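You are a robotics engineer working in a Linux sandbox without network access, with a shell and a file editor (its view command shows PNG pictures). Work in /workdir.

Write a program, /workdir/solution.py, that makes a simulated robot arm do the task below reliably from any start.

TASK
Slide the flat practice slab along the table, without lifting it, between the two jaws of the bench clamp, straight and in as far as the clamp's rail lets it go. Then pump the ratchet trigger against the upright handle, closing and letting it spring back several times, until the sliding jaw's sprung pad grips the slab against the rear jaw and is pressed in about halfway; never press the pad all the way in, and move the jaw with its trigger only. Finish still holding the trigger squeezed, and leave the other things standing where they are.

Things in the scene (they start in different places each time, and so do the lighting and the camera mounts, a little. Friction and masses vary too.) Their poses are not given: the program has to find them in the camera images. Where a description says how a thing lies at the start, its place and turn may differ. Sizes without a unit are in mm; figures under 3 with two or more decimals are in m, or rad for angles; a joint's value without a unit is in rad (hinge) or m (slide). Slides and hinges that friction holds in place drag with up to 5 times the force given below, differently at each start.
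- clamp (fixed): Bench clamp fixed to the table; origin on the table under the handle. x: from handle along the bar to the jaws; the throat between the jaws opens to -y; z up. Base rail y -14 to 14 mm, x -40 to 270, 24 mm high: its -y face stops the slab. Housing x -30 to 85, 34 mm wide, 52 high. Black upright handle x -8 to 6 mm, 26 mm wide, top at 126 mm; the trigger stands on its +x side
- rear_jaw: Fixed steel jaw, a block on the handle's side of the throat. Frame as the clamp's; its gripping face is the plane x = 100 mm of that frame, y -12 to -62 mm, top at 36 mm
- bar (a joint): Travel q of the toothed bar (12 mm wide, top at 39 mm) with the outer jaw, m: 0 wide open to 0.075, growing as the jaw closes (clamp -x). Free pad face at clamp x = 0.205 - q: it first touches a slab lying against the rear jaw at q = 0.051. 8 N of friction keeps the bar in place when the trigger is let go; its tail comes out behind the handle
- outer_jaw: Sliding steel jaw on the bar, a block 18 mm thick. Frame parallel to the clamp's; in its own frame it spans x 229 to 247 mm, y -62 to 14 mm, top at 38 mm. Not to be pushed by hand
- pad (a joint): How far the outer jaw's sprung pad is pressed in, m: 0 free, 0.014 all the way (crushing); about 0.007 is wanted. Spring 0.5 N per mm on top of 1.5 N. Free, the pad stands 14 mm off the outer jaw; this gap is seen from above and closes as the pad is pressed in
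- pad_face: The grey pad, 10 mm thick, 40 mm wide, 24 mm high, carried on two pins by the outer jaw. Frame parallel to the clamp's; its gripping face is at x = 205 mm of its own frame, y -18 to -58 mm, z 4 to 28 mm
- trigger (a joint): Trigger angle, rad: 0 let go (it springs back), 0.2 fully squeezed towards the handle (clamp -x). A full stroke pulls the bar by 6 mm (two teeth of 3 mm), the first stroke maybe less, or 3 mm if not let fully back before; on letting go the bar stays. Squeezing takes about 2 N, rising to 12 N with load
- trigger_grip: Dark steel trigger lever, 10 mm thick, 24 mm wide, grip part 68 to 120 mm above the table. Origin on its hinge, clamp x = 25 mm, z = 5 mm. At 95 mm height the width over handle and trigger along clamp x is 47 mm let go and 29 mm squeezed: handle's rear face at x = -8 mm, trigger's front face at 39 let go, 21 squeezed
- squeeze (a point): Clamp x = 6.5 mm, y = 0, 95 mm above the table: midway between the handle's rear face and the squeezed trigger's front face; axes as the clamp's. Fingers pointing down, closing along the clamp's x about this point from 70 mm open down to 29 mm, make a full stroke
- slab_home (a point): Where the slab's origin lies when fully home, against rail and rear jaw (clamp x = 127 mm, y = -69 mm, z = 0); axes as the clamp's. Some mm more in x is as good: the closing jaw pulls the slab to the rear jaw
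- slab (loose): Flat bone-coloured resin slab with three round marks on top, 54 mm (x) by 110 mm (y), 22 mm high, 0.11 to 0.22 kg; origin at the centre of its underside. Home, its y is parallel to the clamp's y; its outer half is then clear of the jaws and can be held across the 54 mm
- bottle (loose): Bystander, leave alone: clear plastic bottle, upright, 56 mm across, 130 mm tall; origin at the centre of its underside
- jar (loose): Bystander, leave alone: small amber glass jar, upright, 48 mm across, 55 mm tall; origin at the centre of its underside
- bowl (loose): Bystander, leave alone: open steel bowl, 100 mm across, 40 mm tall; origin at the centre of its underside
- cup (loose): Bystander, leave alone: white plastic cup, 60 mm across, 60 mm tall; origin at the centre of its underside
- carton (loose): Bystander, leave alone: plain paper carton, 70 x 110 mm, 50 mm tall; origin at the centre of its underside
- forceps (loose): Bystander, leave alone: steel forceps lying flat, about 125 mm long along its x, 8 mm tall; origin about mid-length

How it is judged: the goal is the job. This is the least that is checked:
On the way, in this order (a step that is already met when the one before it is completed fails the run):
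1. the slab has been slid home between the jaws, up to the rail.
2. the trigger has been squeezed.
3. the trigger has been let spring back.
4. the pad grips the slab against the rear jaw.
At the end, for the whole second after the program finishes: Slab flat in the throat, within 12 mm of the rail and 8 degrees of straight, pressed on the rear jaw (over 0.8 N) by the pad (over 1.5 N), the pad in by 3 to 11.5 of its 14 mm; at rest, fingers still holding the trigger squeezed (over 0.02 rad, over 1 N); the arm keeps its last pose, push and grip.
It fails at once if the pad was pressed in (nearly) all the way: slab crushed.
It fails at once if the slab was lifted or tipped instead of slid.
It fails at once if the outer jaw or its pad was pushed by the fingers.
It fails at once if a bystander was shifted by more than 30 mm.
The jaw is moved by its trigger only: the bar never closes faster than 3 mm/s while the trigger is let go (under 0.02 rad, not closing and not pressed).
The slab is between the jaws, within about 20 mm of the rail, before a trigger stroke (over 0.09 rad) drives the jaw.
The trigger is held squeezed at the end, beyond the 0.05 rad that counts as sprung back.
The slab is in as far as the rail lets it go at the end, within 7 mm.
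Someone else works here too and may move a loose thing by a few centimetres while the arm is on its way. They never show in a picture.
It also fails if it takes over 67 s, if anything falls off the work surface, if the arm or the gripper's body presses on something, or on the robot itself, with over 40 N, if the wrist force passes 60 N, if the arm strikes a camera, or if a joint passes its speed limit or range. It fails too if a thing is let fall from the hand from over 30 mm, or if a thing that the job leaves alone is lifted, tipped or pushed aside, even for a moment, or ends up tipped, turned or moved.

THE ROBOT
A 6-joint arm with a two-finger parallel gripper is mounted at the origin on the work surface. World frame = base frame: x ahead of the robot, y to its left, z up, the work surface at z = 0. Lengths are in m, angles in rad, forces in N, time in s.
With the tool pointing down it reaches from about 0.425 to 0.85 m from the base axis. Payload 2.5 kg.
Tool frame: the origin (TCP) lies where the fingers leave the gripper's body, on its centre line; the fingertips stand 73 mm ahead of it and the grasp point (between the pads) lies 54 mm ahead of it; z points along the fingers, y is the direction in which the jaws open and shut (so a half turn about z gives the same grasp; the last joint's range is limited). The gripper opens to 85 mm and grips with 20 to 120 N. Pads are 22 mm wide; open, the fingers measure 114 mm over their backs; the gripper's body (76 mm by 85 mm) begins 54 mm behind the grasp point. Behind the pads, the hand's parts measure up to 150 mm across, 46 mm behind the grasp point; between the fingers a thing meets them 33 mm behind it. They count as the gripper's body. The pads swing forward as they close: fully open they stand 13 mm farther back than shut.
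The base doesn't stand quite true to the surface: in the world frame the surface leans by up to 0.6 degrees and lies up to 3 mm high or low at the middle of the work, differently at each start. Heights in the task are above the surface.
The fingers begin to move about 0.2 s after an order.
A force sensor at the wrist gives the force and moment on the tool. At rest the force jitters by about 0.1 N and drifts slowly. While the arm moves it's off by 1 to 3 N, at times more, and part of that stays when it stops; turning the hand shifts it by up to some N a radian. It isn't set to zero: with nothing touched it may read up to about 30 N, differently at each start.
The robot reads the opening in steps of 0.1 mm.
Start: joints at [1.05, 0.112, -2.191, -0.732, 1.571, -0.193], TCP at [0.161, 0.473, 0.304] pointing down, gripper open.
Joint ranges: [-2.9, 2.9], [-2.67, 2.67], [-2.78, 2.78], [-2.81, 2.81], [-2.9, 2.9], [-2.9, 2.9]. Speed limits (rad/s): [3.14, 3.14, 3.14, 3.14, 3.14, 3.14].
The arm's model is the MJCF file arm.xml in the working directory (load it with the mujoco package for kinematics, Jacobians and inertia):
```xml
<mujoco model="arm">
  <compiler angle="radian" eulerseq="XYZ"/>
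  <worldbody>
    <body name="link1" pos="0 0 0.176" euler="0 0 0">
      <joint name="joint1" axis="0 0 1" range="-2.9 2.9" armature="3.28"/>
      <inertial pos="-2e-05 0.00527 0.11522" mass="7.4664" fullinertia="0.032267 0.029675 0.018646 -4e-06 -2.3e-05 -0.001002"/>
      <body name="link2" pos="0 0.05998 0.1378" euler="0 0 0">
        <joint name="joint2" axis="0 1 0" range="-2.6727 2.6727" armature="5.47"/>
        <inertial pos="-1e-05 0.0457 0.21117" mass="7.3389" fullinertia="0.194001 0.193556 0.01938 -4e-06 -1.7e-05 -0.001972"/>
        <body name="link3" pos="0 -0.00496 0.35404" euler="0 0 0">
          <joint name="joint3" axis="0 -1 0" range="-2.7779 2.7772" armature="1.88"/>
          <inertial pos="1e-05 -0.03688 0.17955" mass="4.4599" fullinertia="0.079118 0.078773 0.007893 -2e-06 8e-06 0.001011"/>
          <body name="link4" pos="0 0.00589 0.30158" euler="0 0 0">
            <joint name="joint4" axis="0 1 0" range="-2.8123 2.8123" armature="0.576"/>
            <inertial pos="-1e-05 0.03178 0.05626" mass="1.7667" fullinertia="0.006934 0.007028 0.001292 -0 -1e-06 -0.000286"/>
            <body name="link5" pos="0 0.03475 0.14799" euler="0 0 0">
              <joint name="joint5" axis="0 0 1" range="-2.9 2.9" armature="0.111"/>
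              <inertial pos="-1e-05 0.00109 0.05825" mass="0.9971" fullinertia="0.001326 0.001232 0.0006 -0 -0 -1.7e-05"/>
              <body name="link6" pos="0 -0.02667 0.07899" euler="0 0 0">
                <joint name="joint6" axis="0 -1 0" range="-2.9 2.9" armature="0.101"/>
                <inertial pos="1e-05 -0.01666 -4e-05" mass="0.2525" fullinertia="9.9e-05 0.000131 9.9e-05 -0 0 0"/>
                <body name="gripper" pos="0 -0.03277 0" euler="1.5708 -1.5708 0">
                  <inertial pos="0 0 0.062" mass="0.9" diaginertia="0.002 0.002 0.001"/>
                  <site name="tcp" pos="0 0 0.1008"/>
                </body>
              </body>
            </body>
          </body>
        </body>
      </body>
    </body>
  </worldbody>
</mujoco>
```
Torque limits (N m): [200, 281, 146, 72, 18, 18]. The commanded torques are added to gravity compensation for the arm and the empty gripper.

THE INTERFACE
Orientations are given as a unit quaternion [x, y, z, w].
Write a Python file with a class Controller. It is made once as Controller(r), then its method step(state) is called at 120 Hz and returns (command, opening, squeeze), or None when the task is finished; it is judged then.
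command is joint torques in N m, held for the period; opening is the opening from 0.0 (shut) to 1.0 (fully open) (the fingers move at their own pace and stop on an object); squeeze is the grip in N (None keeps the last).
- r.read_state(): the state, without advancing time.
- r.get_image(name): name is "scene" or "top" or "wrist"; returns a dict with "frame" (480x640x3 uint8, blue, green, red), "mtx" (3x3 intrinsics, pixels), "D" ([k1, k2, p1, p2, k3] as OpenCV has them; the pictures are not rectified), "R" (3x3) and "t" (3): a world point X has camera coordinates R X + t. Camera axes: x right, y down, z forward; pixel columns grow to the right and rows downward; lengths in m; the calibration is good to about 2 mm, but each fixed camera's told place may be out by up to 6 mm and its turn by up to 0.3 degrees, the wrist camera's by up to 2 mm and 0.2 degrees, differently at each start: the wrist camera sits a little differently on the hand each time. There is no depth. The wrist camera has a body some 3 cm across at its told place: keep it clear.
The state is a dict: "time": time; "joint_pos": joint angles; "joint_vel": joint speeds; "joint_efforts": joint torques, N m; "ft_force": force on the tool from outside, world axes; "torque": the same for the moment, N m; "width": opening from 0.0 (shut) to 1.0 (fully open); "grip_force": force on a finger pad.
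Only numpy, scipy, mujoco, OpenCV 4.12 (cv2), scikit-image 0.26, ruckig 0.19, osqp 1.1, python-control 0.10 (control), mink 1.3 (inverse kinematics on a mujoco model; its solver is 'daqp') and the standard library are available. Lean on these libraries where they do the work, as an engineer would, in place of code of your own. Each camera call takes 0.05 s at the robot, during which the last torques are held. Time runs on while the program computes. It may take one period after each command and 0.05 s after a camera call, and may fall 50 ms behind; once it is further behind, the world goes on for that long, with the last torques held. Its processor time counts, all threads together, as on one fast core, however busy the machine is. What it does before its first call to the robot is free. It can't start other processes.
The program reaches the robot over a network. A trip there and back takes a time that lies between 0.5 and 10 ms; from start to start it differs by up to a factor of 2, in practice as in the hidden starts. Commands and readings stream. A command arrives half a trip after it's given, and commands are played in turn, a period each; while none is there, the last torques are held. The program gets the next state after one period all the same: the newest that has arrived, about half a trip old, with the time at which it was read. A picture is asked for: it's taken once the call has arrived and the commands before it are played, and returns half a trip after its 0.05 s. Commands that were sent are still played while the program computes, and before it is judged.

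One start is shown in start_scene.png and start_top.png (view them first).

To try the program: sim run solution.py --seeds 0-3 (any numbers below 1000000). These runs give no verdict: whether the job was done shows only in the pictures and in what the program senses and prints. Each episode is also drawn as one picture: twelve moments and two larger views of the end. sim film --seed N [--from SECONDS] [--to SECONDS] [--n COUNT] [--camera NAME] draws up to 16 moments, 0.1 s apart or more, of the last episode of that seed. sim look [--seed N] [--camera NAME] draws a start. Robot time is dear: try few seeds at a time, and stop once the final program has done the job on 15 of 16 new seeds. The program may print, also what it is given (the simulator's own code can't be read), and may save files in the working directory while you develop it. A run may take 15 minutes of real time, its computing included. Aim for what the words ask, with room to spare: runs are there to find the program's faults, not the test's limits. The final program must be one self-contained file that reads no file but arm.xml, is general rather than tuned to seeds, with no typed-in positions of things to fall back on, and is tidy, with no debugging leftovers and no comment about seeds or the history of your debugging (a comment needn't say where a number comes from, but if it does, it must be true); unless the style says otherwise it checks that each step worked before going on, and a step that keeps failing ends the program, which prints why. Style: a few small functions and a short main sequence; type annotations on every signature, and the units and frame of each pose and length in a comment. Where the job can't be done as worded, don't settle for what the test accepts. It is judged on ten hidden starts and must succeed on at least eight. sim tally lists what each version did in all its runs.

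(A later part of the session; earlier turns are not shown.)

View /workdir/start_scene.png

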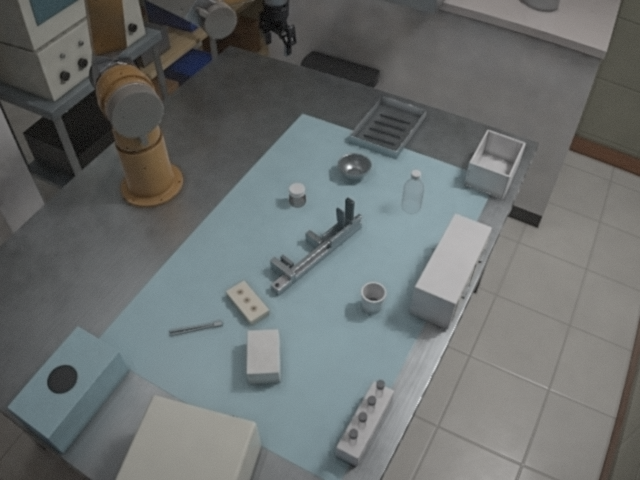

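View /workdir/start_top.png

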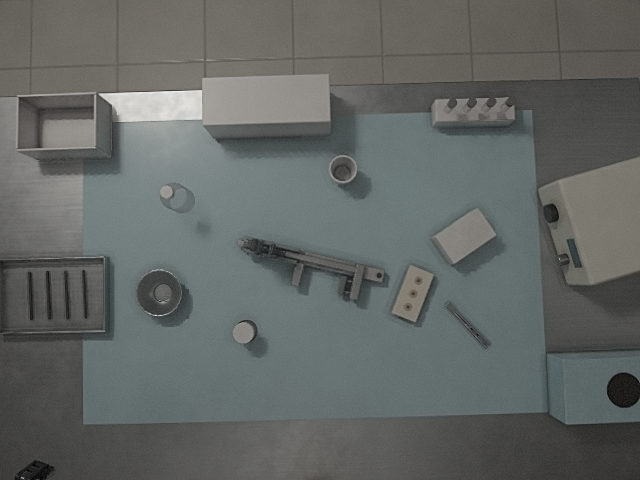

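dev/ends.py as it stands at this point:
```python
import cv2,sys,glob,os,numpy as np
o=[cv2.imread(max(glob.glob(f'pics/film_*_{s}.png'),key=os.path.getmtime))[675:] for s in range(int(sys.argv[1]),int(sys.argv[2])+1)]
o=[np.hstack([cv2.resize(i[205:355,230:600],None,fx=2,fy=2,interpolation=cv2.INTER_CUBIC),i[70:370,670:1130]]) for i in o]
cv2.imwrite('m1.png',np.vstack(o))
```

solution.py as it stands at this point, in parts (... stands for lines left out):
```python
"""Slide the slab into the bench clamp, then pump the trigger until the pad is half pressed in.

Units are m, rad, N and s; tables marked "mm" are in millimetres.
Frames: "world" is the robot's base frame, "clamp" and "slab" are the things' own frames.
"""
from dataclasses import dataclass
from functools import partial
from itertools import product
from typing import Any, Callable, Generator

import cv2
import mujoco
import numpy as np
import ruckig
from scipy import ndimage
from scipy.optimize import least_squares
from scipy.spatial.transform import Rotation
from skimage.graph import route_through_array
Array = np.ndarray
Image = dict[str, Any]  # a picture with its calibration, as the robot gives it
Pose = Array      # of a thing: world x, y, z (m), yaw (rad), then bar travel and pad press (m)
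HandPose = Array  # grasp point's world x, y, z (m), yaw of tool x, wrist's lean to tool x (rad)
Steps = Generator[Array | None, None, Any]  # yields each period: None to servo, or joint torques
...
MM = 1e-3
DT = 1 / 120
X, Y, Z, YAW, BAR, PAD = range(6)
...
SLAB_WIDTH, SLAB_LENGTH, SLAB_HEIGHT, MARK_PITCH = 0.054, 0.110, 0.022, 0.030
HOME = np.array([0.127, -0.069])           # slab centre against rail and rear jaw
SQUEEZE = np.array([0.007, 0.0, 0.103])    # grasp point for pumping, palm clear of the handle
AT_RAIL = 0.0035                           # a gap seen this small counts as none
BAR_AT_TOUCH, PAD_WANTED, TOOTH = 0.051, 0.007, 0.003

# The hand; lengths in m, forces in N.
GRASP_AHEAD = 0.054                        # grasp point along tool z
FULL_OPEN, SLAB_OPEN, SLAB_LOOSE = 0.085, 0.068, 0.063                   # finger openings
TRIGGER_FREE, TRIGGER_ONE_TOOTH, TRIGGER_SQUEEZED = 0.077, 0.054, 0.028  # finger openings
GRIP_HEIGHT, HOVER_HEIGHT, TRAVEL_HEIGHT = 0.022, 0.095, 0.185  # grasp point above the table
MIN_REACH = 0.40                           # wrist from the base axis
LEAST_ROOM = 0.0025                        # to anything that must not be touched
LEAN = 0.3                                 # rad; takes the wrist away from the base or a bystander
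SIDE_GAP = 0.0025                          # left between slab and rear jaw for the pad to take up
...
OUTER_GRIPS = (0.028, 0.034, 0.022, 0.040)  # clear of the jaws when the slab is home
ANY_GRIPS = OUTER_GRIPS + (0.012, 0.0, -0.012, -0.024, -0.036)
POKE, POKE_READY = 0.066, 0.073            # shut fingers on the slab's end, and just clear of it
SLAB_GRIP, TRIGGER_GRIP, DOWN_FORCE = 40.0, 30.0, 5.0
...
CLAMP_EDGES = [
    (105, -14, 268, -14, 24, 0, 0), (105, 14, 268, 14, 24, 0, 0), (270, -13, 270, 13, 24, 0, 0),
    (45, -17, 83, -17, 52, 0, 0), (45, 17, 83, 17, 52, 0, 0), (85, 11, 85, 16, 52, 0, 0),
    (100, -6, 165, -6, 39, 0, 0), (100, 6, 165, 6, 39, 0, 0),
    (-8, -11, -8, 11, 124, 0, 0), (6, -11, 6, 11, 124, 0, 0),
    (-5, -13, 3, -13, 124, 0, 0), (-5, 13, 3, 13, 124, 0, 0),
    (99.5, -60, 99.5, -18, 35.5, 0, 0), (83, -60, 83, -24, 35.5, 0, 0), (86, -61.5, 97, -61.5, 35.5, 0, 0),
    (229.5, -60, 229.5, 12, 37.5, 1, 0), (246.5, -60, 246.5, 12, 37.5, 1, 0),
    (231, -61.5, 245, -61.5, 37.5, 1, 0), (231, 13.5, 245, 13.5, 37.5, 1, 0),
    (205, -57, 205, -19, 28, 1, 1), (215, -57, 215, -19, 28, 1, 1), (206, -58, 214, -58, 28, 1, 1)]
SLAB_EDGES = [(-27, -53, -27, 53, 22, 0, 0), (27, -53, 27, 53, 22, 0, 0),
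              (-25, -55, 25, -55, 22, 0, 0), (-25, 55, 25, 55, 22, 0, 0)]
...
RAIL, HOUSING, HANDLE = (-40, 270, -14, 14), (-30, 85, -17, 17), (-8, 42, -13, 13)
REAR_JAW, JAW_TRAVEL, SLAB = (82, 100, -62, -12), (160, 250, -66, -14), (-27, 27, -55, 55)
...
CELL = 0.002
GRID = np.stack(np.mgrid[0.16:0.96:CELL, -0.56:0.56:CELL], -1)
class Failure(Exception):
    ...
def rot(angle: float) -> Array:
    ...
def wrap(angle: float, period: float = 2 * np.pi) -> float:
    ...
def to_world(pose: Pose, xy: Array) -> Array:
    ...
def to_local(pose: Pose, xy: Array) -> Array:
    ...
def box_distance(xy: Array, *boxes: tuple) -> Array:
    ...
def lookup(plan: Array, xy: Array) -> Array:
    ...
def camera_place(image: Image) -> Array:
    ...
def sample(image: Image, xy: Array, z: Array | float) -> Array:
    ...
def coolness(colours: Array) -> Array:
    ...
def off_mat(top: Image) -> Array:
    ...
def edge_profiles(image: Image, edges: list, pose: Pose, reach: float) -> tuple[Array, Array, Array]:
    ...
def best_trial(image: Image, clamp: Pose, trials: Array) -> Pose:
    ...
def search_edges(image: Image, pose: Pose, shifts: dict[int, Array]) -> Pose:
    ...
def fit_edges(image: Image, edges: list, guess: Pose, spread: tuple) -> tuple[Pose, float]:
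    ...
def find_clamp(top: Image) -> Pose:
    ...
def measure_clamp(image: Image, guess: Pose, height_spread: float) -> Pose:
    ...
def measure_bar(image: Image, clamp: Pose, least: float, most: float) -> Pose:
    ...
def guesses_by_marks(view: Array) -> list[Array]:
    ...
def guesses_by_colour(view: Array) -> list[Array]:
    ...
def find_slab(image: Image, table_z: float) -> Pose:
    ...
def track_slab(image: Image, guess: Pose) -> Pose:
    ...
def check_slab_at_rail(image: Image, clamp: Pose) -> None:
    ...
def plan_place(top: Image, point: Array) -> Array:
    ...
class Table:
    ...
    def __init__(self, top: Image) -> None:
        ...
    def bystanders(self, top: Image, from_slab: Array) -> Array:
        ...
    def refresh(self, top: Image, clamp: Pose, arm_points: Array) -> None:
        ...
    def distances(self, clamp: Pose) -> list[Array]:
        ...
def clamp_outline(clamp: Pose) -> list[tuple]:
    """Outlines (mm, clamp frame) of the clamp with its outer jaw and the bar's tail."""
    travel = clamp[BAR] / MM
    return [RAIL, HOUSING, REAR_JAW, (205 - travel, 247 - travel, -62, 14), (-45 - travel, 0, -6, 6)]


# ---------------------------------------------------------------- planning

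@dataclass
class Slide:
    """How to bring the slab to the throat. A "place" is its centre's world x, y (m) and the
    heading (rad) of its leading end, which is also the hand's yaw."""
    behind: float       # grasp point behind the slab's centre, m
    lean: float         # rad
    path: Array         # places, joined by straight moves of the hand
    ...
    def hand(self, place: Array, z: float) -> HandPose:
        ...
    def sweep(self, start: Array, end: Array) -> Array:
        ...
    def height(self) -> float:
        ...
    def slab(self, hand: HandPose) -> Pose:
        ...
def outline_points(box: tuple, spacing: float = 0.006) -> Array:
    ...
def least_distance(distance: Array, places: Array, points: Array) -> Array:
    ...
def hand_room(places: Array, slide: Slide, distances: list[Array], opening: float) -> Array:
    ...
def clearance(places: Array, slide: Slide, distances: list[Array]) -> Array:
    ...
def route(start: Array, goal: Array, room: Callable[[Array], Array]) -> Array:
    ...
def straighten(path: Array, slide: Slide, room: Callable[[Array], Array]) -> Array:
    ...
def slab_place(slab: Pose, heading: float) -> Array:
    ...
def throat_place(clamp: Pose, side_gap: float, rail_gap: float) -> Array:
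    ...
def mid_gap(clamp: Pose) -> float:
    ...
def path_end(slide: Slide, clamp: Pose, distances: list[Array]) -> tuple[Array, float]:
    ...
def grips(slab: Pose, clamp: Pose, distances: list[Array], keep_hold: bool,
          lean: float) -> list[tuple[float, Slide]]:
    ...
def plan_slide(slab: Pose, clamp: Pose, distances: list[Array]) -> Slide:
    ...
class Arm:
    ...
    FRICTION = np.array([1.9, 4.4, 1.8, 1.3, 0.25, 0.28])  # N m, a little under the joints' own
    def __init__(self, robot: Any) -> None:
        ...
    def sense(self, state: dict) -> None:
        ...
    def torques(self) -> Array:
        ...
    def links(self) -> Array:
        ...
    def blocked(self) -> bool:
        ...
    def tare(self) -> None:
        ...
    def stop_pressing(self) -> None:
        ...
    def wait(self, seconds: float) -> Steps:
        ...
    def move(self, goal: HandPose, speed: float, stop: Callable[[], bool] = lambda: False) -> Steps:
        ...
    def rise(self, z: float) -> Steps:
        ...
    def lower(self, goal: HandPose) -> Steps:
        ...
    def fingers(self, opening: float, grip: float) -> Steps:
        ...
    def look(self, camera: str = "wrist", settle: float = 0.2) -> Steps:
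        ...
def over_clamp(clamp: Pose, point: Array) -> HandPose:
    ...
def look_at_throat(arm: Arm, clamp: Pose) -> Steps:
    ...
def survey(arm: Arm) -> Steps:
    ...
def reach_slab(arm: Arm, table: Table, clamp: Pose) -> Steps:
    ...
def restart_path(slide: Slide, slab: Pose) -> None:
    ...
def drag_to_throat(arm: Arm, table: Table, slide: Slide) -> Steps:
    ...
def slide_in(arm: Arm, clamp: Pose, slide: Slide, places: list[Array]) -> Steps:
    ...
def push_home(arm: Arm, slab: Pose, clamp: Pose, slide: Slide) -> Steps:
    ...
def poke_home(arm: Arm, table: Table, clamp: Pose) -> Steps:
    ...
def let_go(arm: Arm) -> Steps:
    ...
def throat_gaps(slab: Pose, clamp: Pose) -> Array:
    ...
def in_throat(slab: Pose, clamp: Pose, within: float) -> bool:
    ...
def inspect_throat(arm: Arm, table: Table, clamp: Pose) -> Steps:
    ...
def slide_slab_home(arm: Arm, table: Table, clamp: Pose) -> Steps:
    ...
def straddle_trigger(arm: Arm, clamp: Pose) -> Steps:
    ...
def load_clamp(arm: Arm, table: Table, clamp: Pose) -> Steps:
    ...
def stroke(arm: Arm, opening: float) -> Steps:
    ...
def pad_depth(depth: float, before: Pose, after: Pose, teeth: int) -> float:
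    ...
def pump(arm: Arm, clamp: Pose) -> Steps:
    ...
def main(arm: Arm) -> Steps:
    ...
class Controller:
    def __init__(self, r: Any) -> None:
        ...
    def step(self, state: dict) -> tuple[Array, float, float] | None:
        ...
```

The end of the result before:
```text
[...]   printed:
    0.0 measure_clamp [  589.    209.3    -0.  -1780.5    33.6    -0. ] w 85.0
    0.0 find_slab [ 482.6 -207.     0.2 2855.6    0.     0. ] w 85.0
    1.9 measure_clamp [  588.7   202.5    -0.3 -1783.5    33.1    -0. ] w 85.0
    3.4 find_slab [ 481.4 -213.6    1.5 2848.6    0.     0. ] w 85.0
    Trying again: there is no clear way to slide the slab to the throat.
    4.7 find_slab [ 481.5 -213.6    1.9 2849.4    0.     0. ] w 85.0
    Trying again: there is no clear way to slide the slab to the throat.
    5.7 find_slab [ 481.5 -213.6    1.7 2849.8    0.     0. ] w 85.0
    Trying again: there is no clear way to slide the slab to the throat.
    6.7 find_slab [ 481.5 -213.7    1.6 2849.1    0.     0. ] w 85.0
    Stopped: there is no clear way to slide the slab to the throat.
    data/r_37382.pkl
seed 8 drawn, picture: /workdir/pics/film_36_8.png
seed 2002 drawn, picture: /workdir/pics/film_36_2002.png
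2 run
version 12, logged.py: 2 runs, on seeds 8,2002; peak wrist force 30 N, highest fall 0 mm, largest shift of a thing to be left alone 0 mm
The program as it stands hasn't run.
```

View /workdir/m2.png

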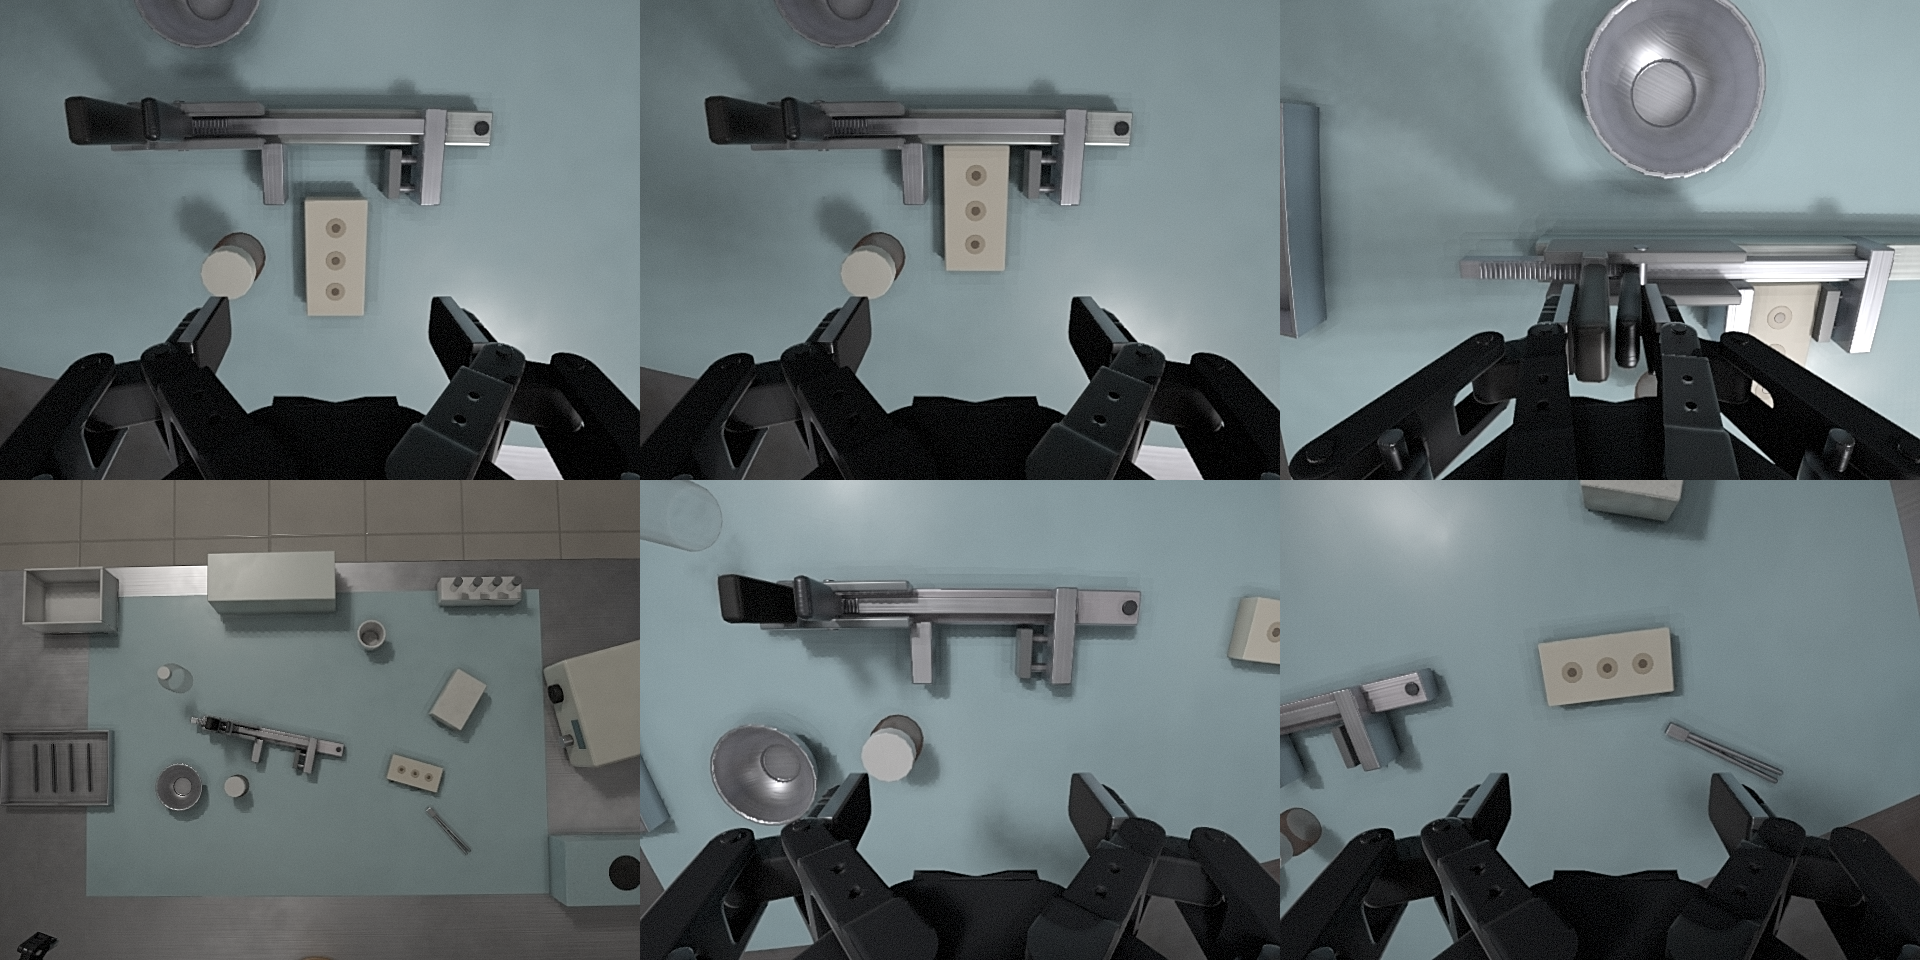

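```bash
cd /workdir; python - <<'E'
s=open('solution.py').read()
s=s.replace("0.063                   # finger openings","0.063  # finger openings")
s=s.replace('''    behind: float       # grasp''','''    behind: float            # grasp''').replace("    lean: float         # rad","    lean: float              # rad").replace("    path: Array         # places","    path: Array              # places")
s=s.replace('''Frames: "world" is the robot's base frame, "clamp" and "slab" are the things' own frames.
''','''Frames: "world" is the robot's base frame, "clamp" and "slab" are the things' own frames.
The top camera maps the table; the wrist camera measures clamp, slab and pad by fitting their edges.
''')
open('solution.py','w').write(s)
import ast,re
t=ast.parse(s)
for n in ast.walk(t):
    if isinstance(n,ast.FunctionDef):
        if n.returns is None or any(a.annotation is None and a.arg!='self' for a in n.args.args):print('unannotated',n.name)
        if len(re.findall(r'\b'+n.name+r'\b',s))<2:print('unused',n.name)
for c in set(re.findall(r'\b[A-Z][A-Z_]+\b',s)):
    if len(re.findall(r'\b'+c+r'\b',s))<2:print('once',c)
E
awk 'length>112' solution.py; wc -l solution.py; sim run solution.py --seeds 3000-3005 | grep -v drawn; sim tally | tail -1; python dev/ends.py 3000 3005
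```

View /workdir/m1.png

```text
once ZYX
once INTER_LINEAR
once RETR_LIST
once TM_CCORR
once CHAIN_APPROX_SIMPLE
901 solution.py
seed 3000: ran (24.91 s, 0.76 s of it while the program computed)
  peaks (forces smoothed over 0.04 s; joint_speed as a share of its limit): {'wrist_N': 33.75, 'joint_speed': 0.45}; upsets: ['slab was moved 17 mm at 1.7 s']
  printed:
    Done: the pad is in by 6.8 mm and the trigger is held.
seed 3001: ran (28.25 s, 0.73 s of it while the program computed)
  peaks (forces smoothed over 0.04 s; joint_speed as a share of its limit): {'wrist_N': 36.67, 'joint_speed': 0.45}
  printed:
    Done: the pad is in by 6.7 mm and the trigger is held.
seed 3002: ran (27.37 s, 0.78 s of it while the program computed)
  peaks (forces smoothed over 0.04 s; joint_speed as a share of its limit): {'wrist_N': 36.95, 'joint_speed': 0.53}
  printed:
    Done: the pad is in by 6.9 mm and the trigger is held.
seed 3003: ran (27.67 s, 0.68 s of it while the program computed)
  peaks (forces smoothed over 0.04 s; joint_speed as a share of its limit): {'wrist_N': 37.66, 'joint_speed': 0.53}
  printed:
    Done: the pad is in by 6.8 mm and the trigger is held.
seed 3004: ran (27.62 s, 0.73 s of it while the program computed)
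  peaks (forces smoothed over 0.04 s; joint_speed as a share of its limit): {'wrist_N': 36.85, 'joint_speed': 0.5}
  printed:
    Done: the pad is in by 6.7 mm and the trigger is held.
seed 3005: ran (26.32 s, 0.77 s of it while the program computed)
  peaks (forces smoothed over 0.04 s; joint_speed as a share of its limit): {'wrist_N': 35.5, 'joint_speed': 0.55}; upsets: ['slab was moved 35 mm at 1.4 s']
  printed:
    Done: the pad is in by 6.7 mm and the trigger is held.
6 run
version 13, solution.py as it stands: 6 runs, on seeds 3000-3005; peak wrist force 38 N, highest fall 0 mm, largest shift of a thing to be left alone 0 mm
```

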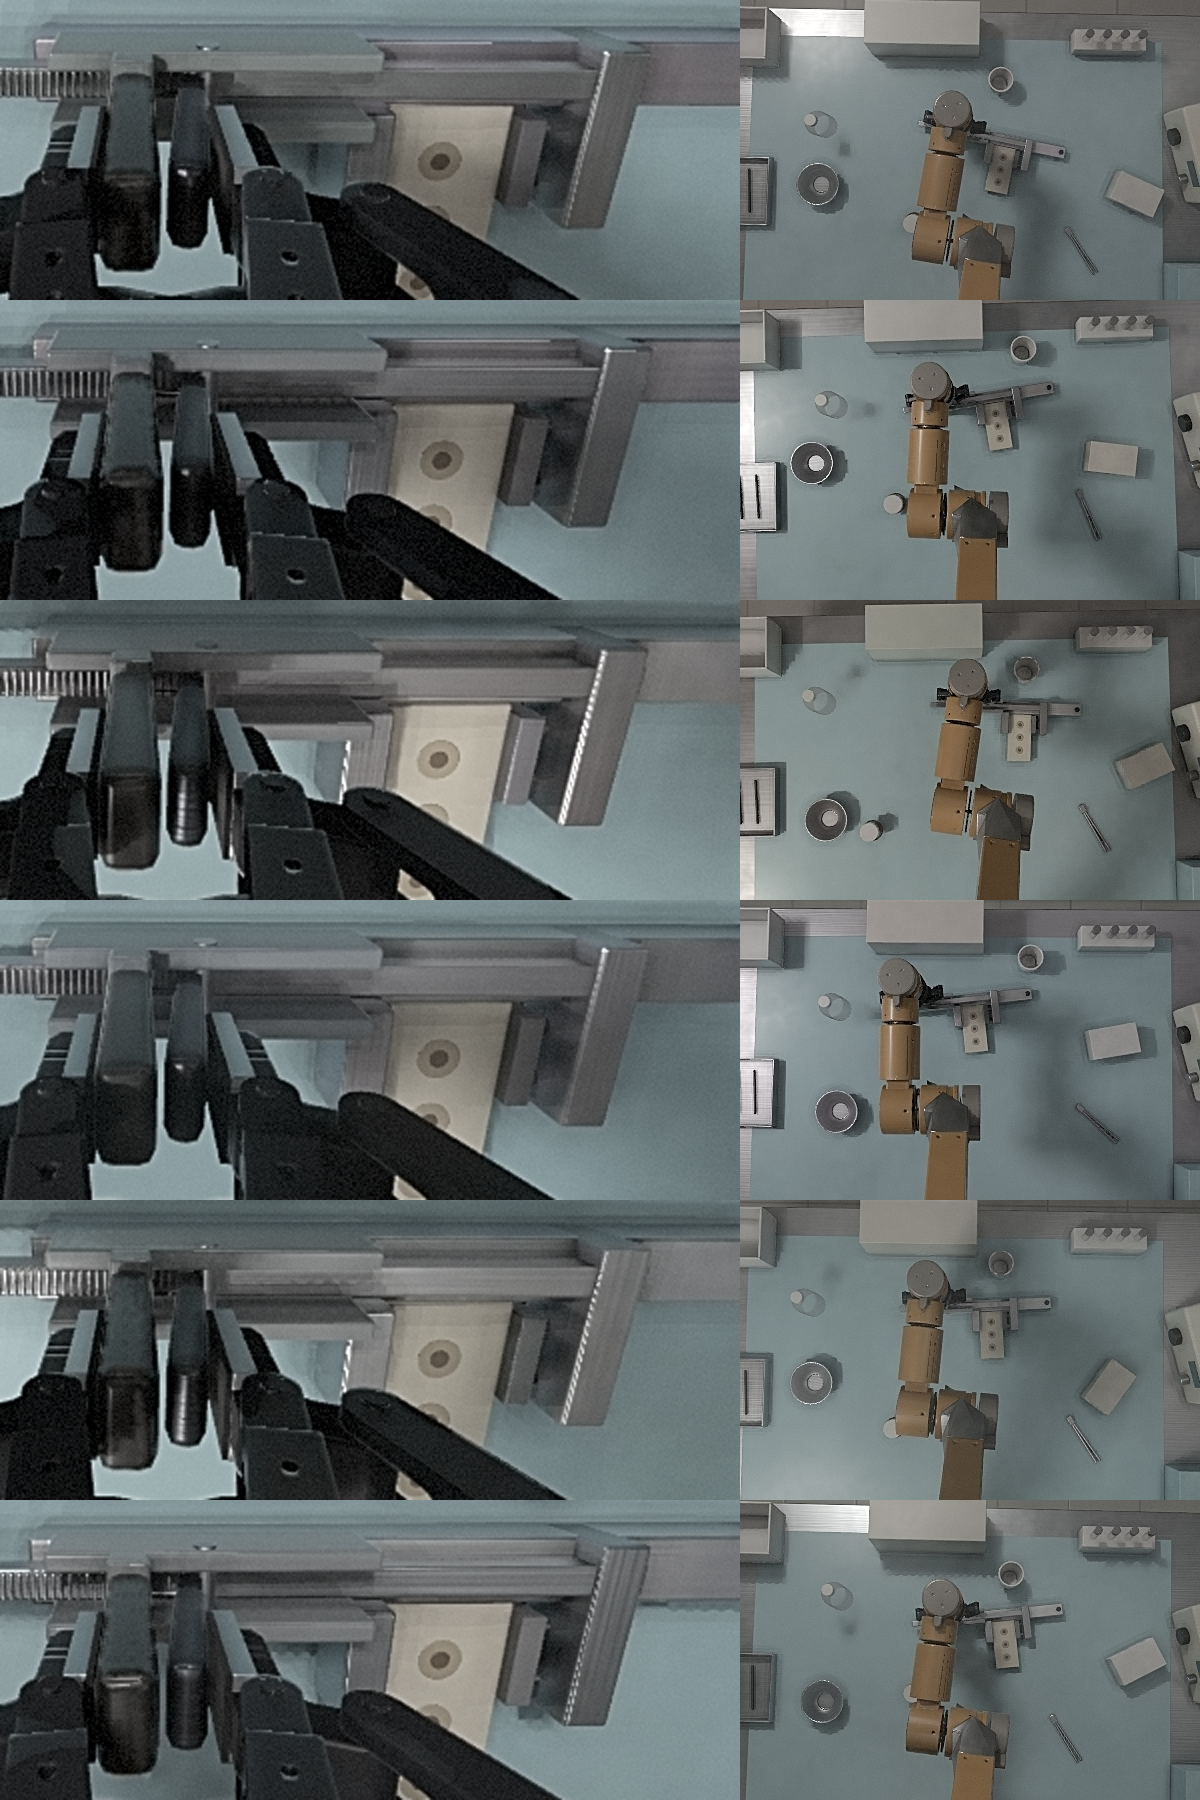

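```bash
cd /workdir; sim run solution.py --seeds 3006-3010 | grep -v drawn; sim tally | tail -1; python dev/ends.py 3006 3010
```

View /workdir/m1.png

```text
seed 3006: ran (30.47 s, 0.73 s of it while the program computed)
  peaks (forces smoothed over 0.04 s; joint_speed as a share of its limit): {'wrist_N': 32.63, 'joint_speed': 0.51}; upsets: ['slab was moved 27 mm at 1.6 s']
  printed:
    Done: the pad is in by 6.8 mm and the trigger is held.
seed 3007: ran (26.37 s, 0.66 s of it while the program computed)
  peaks (forces smoothed over 0.04 s; joint_speed as a share of its limit): {'wrist_N': 35.15, 'joint_speed': 0.5}; upsets: ['slab was moved 22 mm at 2.4 s']
  printed:
    Done: the pad is in by 9.8 mm and the trigger is held.
seed 3008: ran (24.89 s, 0.72 s of it while the program computed)
  peaks (forces smoothed over 0.04 s; joint_speed as a share of its limit): {'wrist_N': 35.22, 'joint_speed': 0.5}; upsets: ['slab was moved 26 mm at 1.6 s']
  printed:
    Done: the pad is in by 6.5 mm and the trigger is held.
seed 3009: ran (29.17 s, 0.86 s of it while the program computed)
  peaks (forces smoothed over 0.04 s; joint_speed as a share of its limit): {'wrist_N': 30.53, 'joint_speed': 0.47}; upsets: ['slab was moved 21 mm at 1.4 s']
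  printed:
    Done: the pad is in by 6.7 mm and the trigger is held.
seed 3010: ran (26.83 s, 0.78 s of it while the program computed)
  peaks (forces smoothed over 0.04 s; joint_speed as a share of its limit): {'wrist_N': 33.48, 'joint_speed': 0.54}; upsets: ['slab was moved 18 mm at 1.4 s']
  printed:
    Done: the pad is in by 6.7 mm and the trigger is held.
5 run
version 13, solution.py as it stands: 11 runs, on seeds 3000-3010; peak wrist force 38 N, highest fall 0 mm, largest shift of a thing to be left alone 0 mm
```

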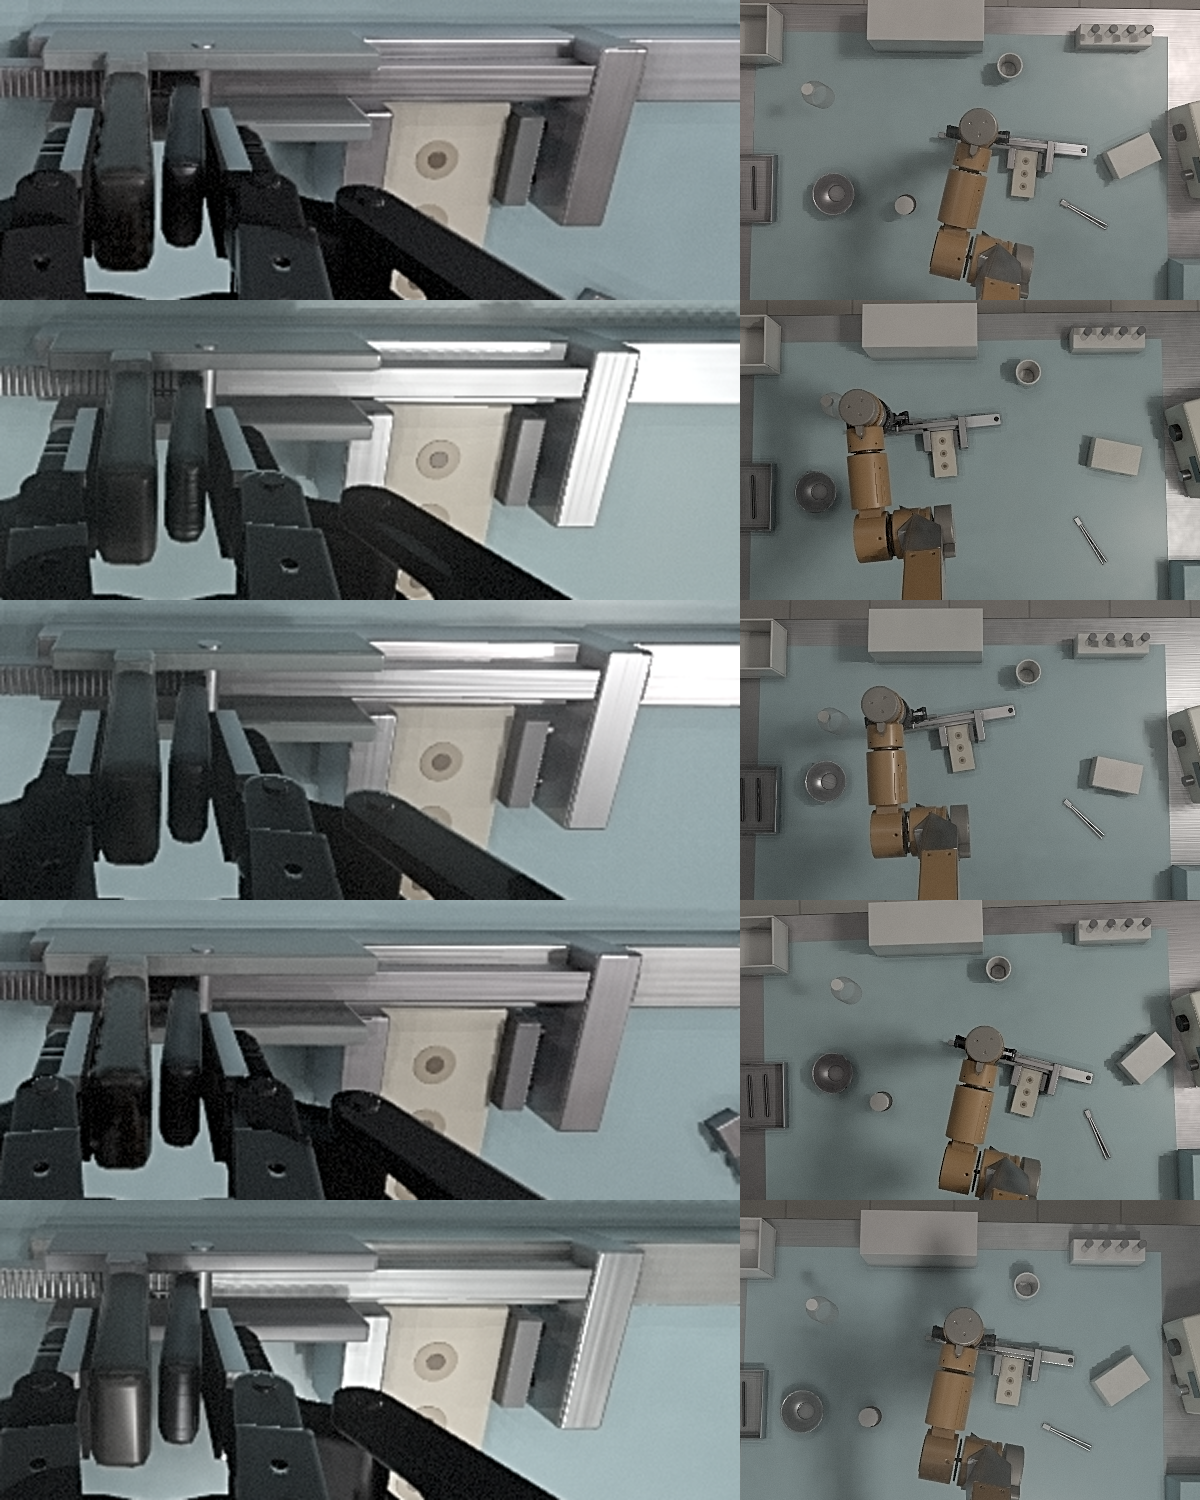

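```bash
cd /workdir; f=$(sim film --seed 3007 --from 22.2 --to 24.6 --n 16 --camera wrist | awk '{print $NF}'); cp $f m2.png; sim run solution.py --seeds 3011-3015 | grep -v drawn; sim tally | tail -1; python dev/ends.py 3011 3015
```

View /workdir/m1.png

View /workdir/m2.png

```text
seed 3011: ran (27.1 s, 0.86 s of it while the program computed)
  peaks (forces smoothed over 0.04 s; joint_speed as a share of its limit): {'wrist_N': 31.57, 'joint_speed': 0.57}; upsets: ['slab was moved 27 mm at 1.6 s']
  printed:
    Done: the pad is in by 6.7 mm and the trigger is held.
seed 3012: ran (27.16 s, 0.74 s of it while the program computed)
  peaks (forces smoothed over 0.04 s; joint_speed as a share of its limit): {'wrist_N': 31.7, 'joint_speed': 0.52}
  printed:
    Done: the pad is in by 6.8 mm and the trigger is held.
seed 3013: ran (27.17 s, 0.77 s of it while the program computed)
  peaks (forces smoothed over 0.04 s; joint_speed as a share of its limit): {'wrist_N': 34.58, 'joint_speed': 0.54}
  printed:
    Done: the pad is in by 6.6 mm and the trigger is held.
seed 3014: ran (27.22 s, 0.74 s of it while the program computed)
  peaks (forces smoothed over 0.04 s; joint_speed as a share of its limit): {'wrist_N': 33.01, 'joint_speed': 0.54}; upsets: ['slab was moved 22 mm at 1.6 s']
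  printed:
    Done: the pad is in by 6.6 mm and the trigger is held.
seed 3015: ran (28.73 s, 0.8 s of it while the program computed)
  peaks (forces smoothed over 0.04 s; joint_speed as a share of its limit): {'wrist_N': 34.49, 'joint_speed': 0.49}; upsets: ['slab was moved 17 mm at 1.3 s']
  printed:
    Done: the pad is in by 6.8 mm and the trigger is held.
5 run
version 13, solution.py as it stands: 16 runs, on seeds 3000-3015; peak wrist force 38 N, highest fall 0 mm, largest shift of a thing to be left alone 0 mm
```

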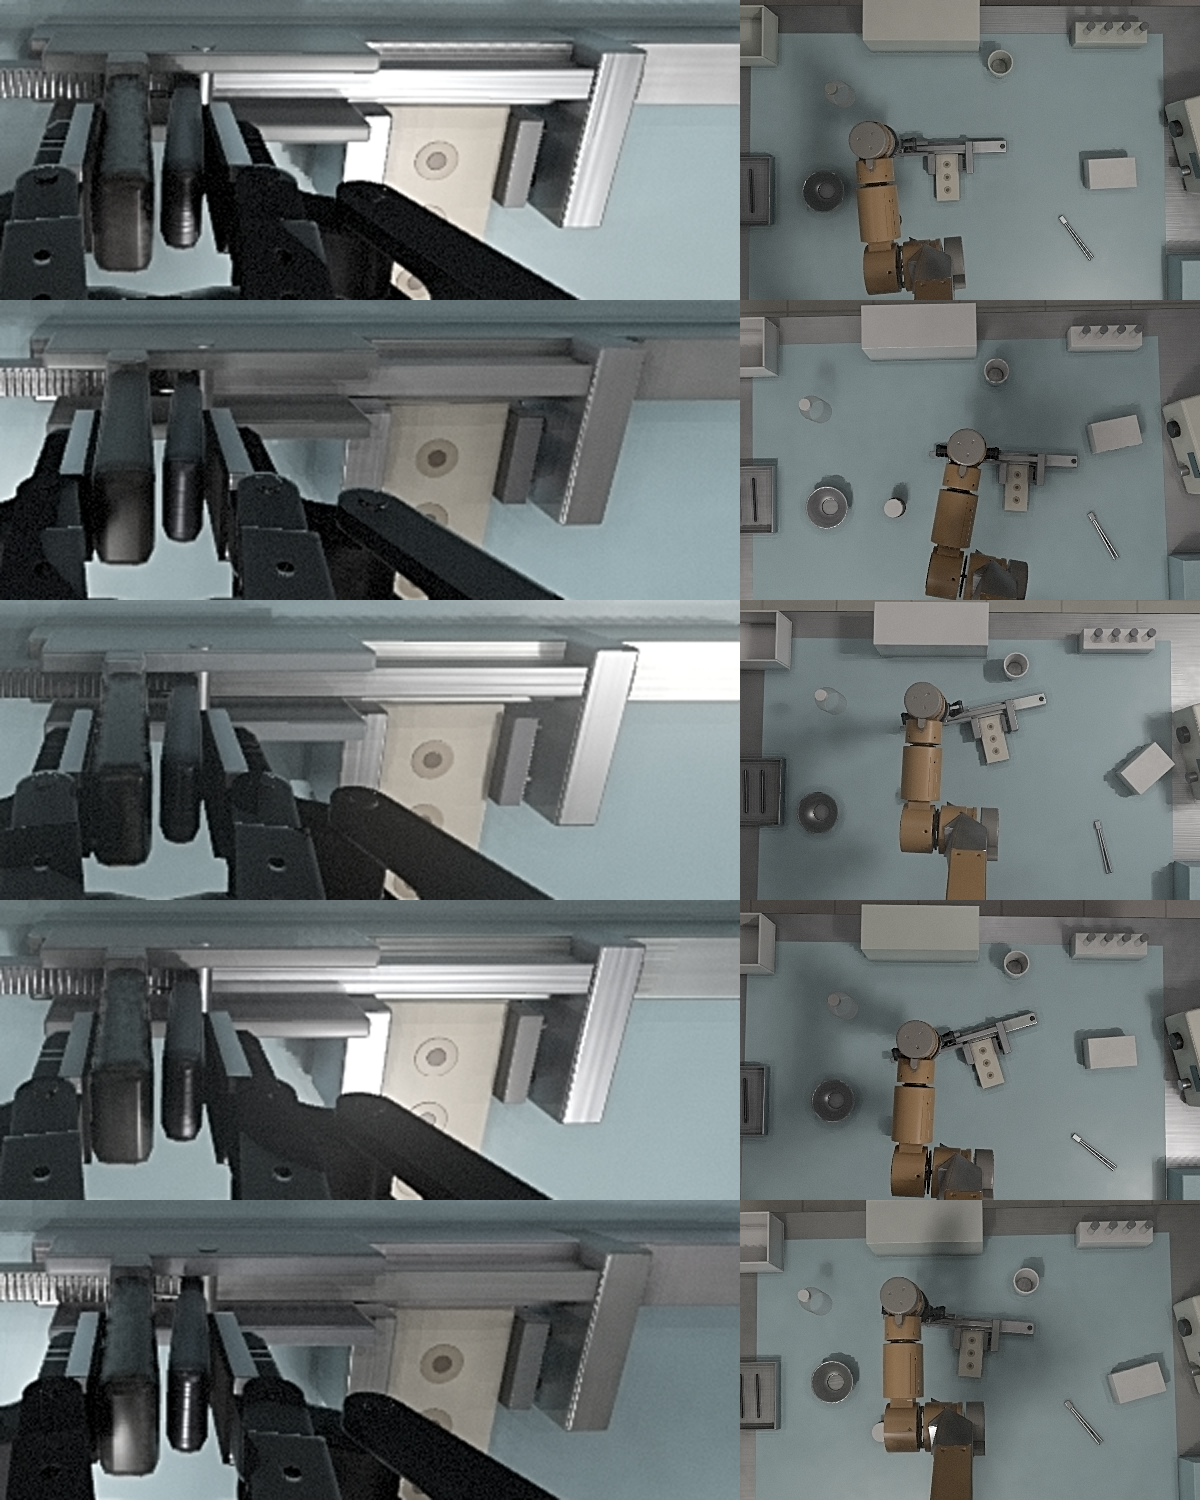

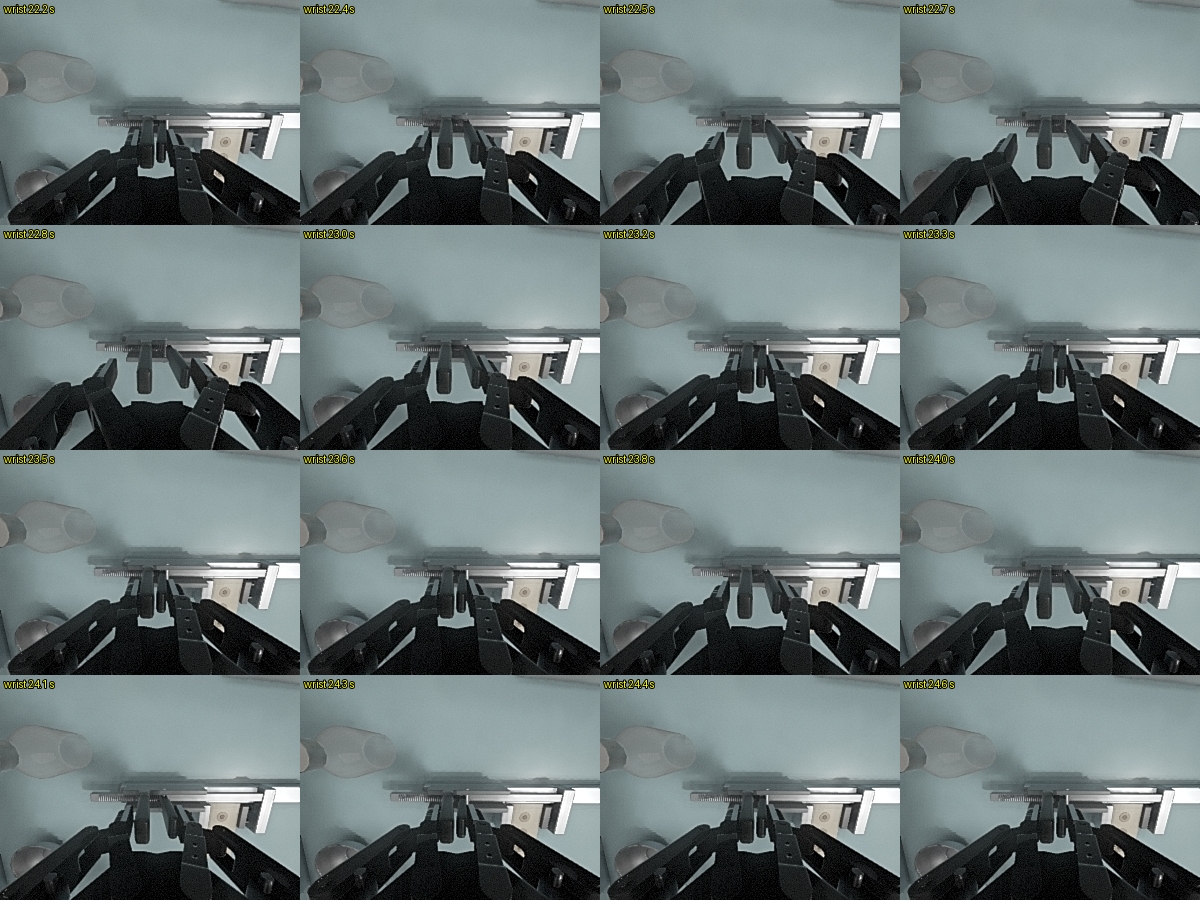

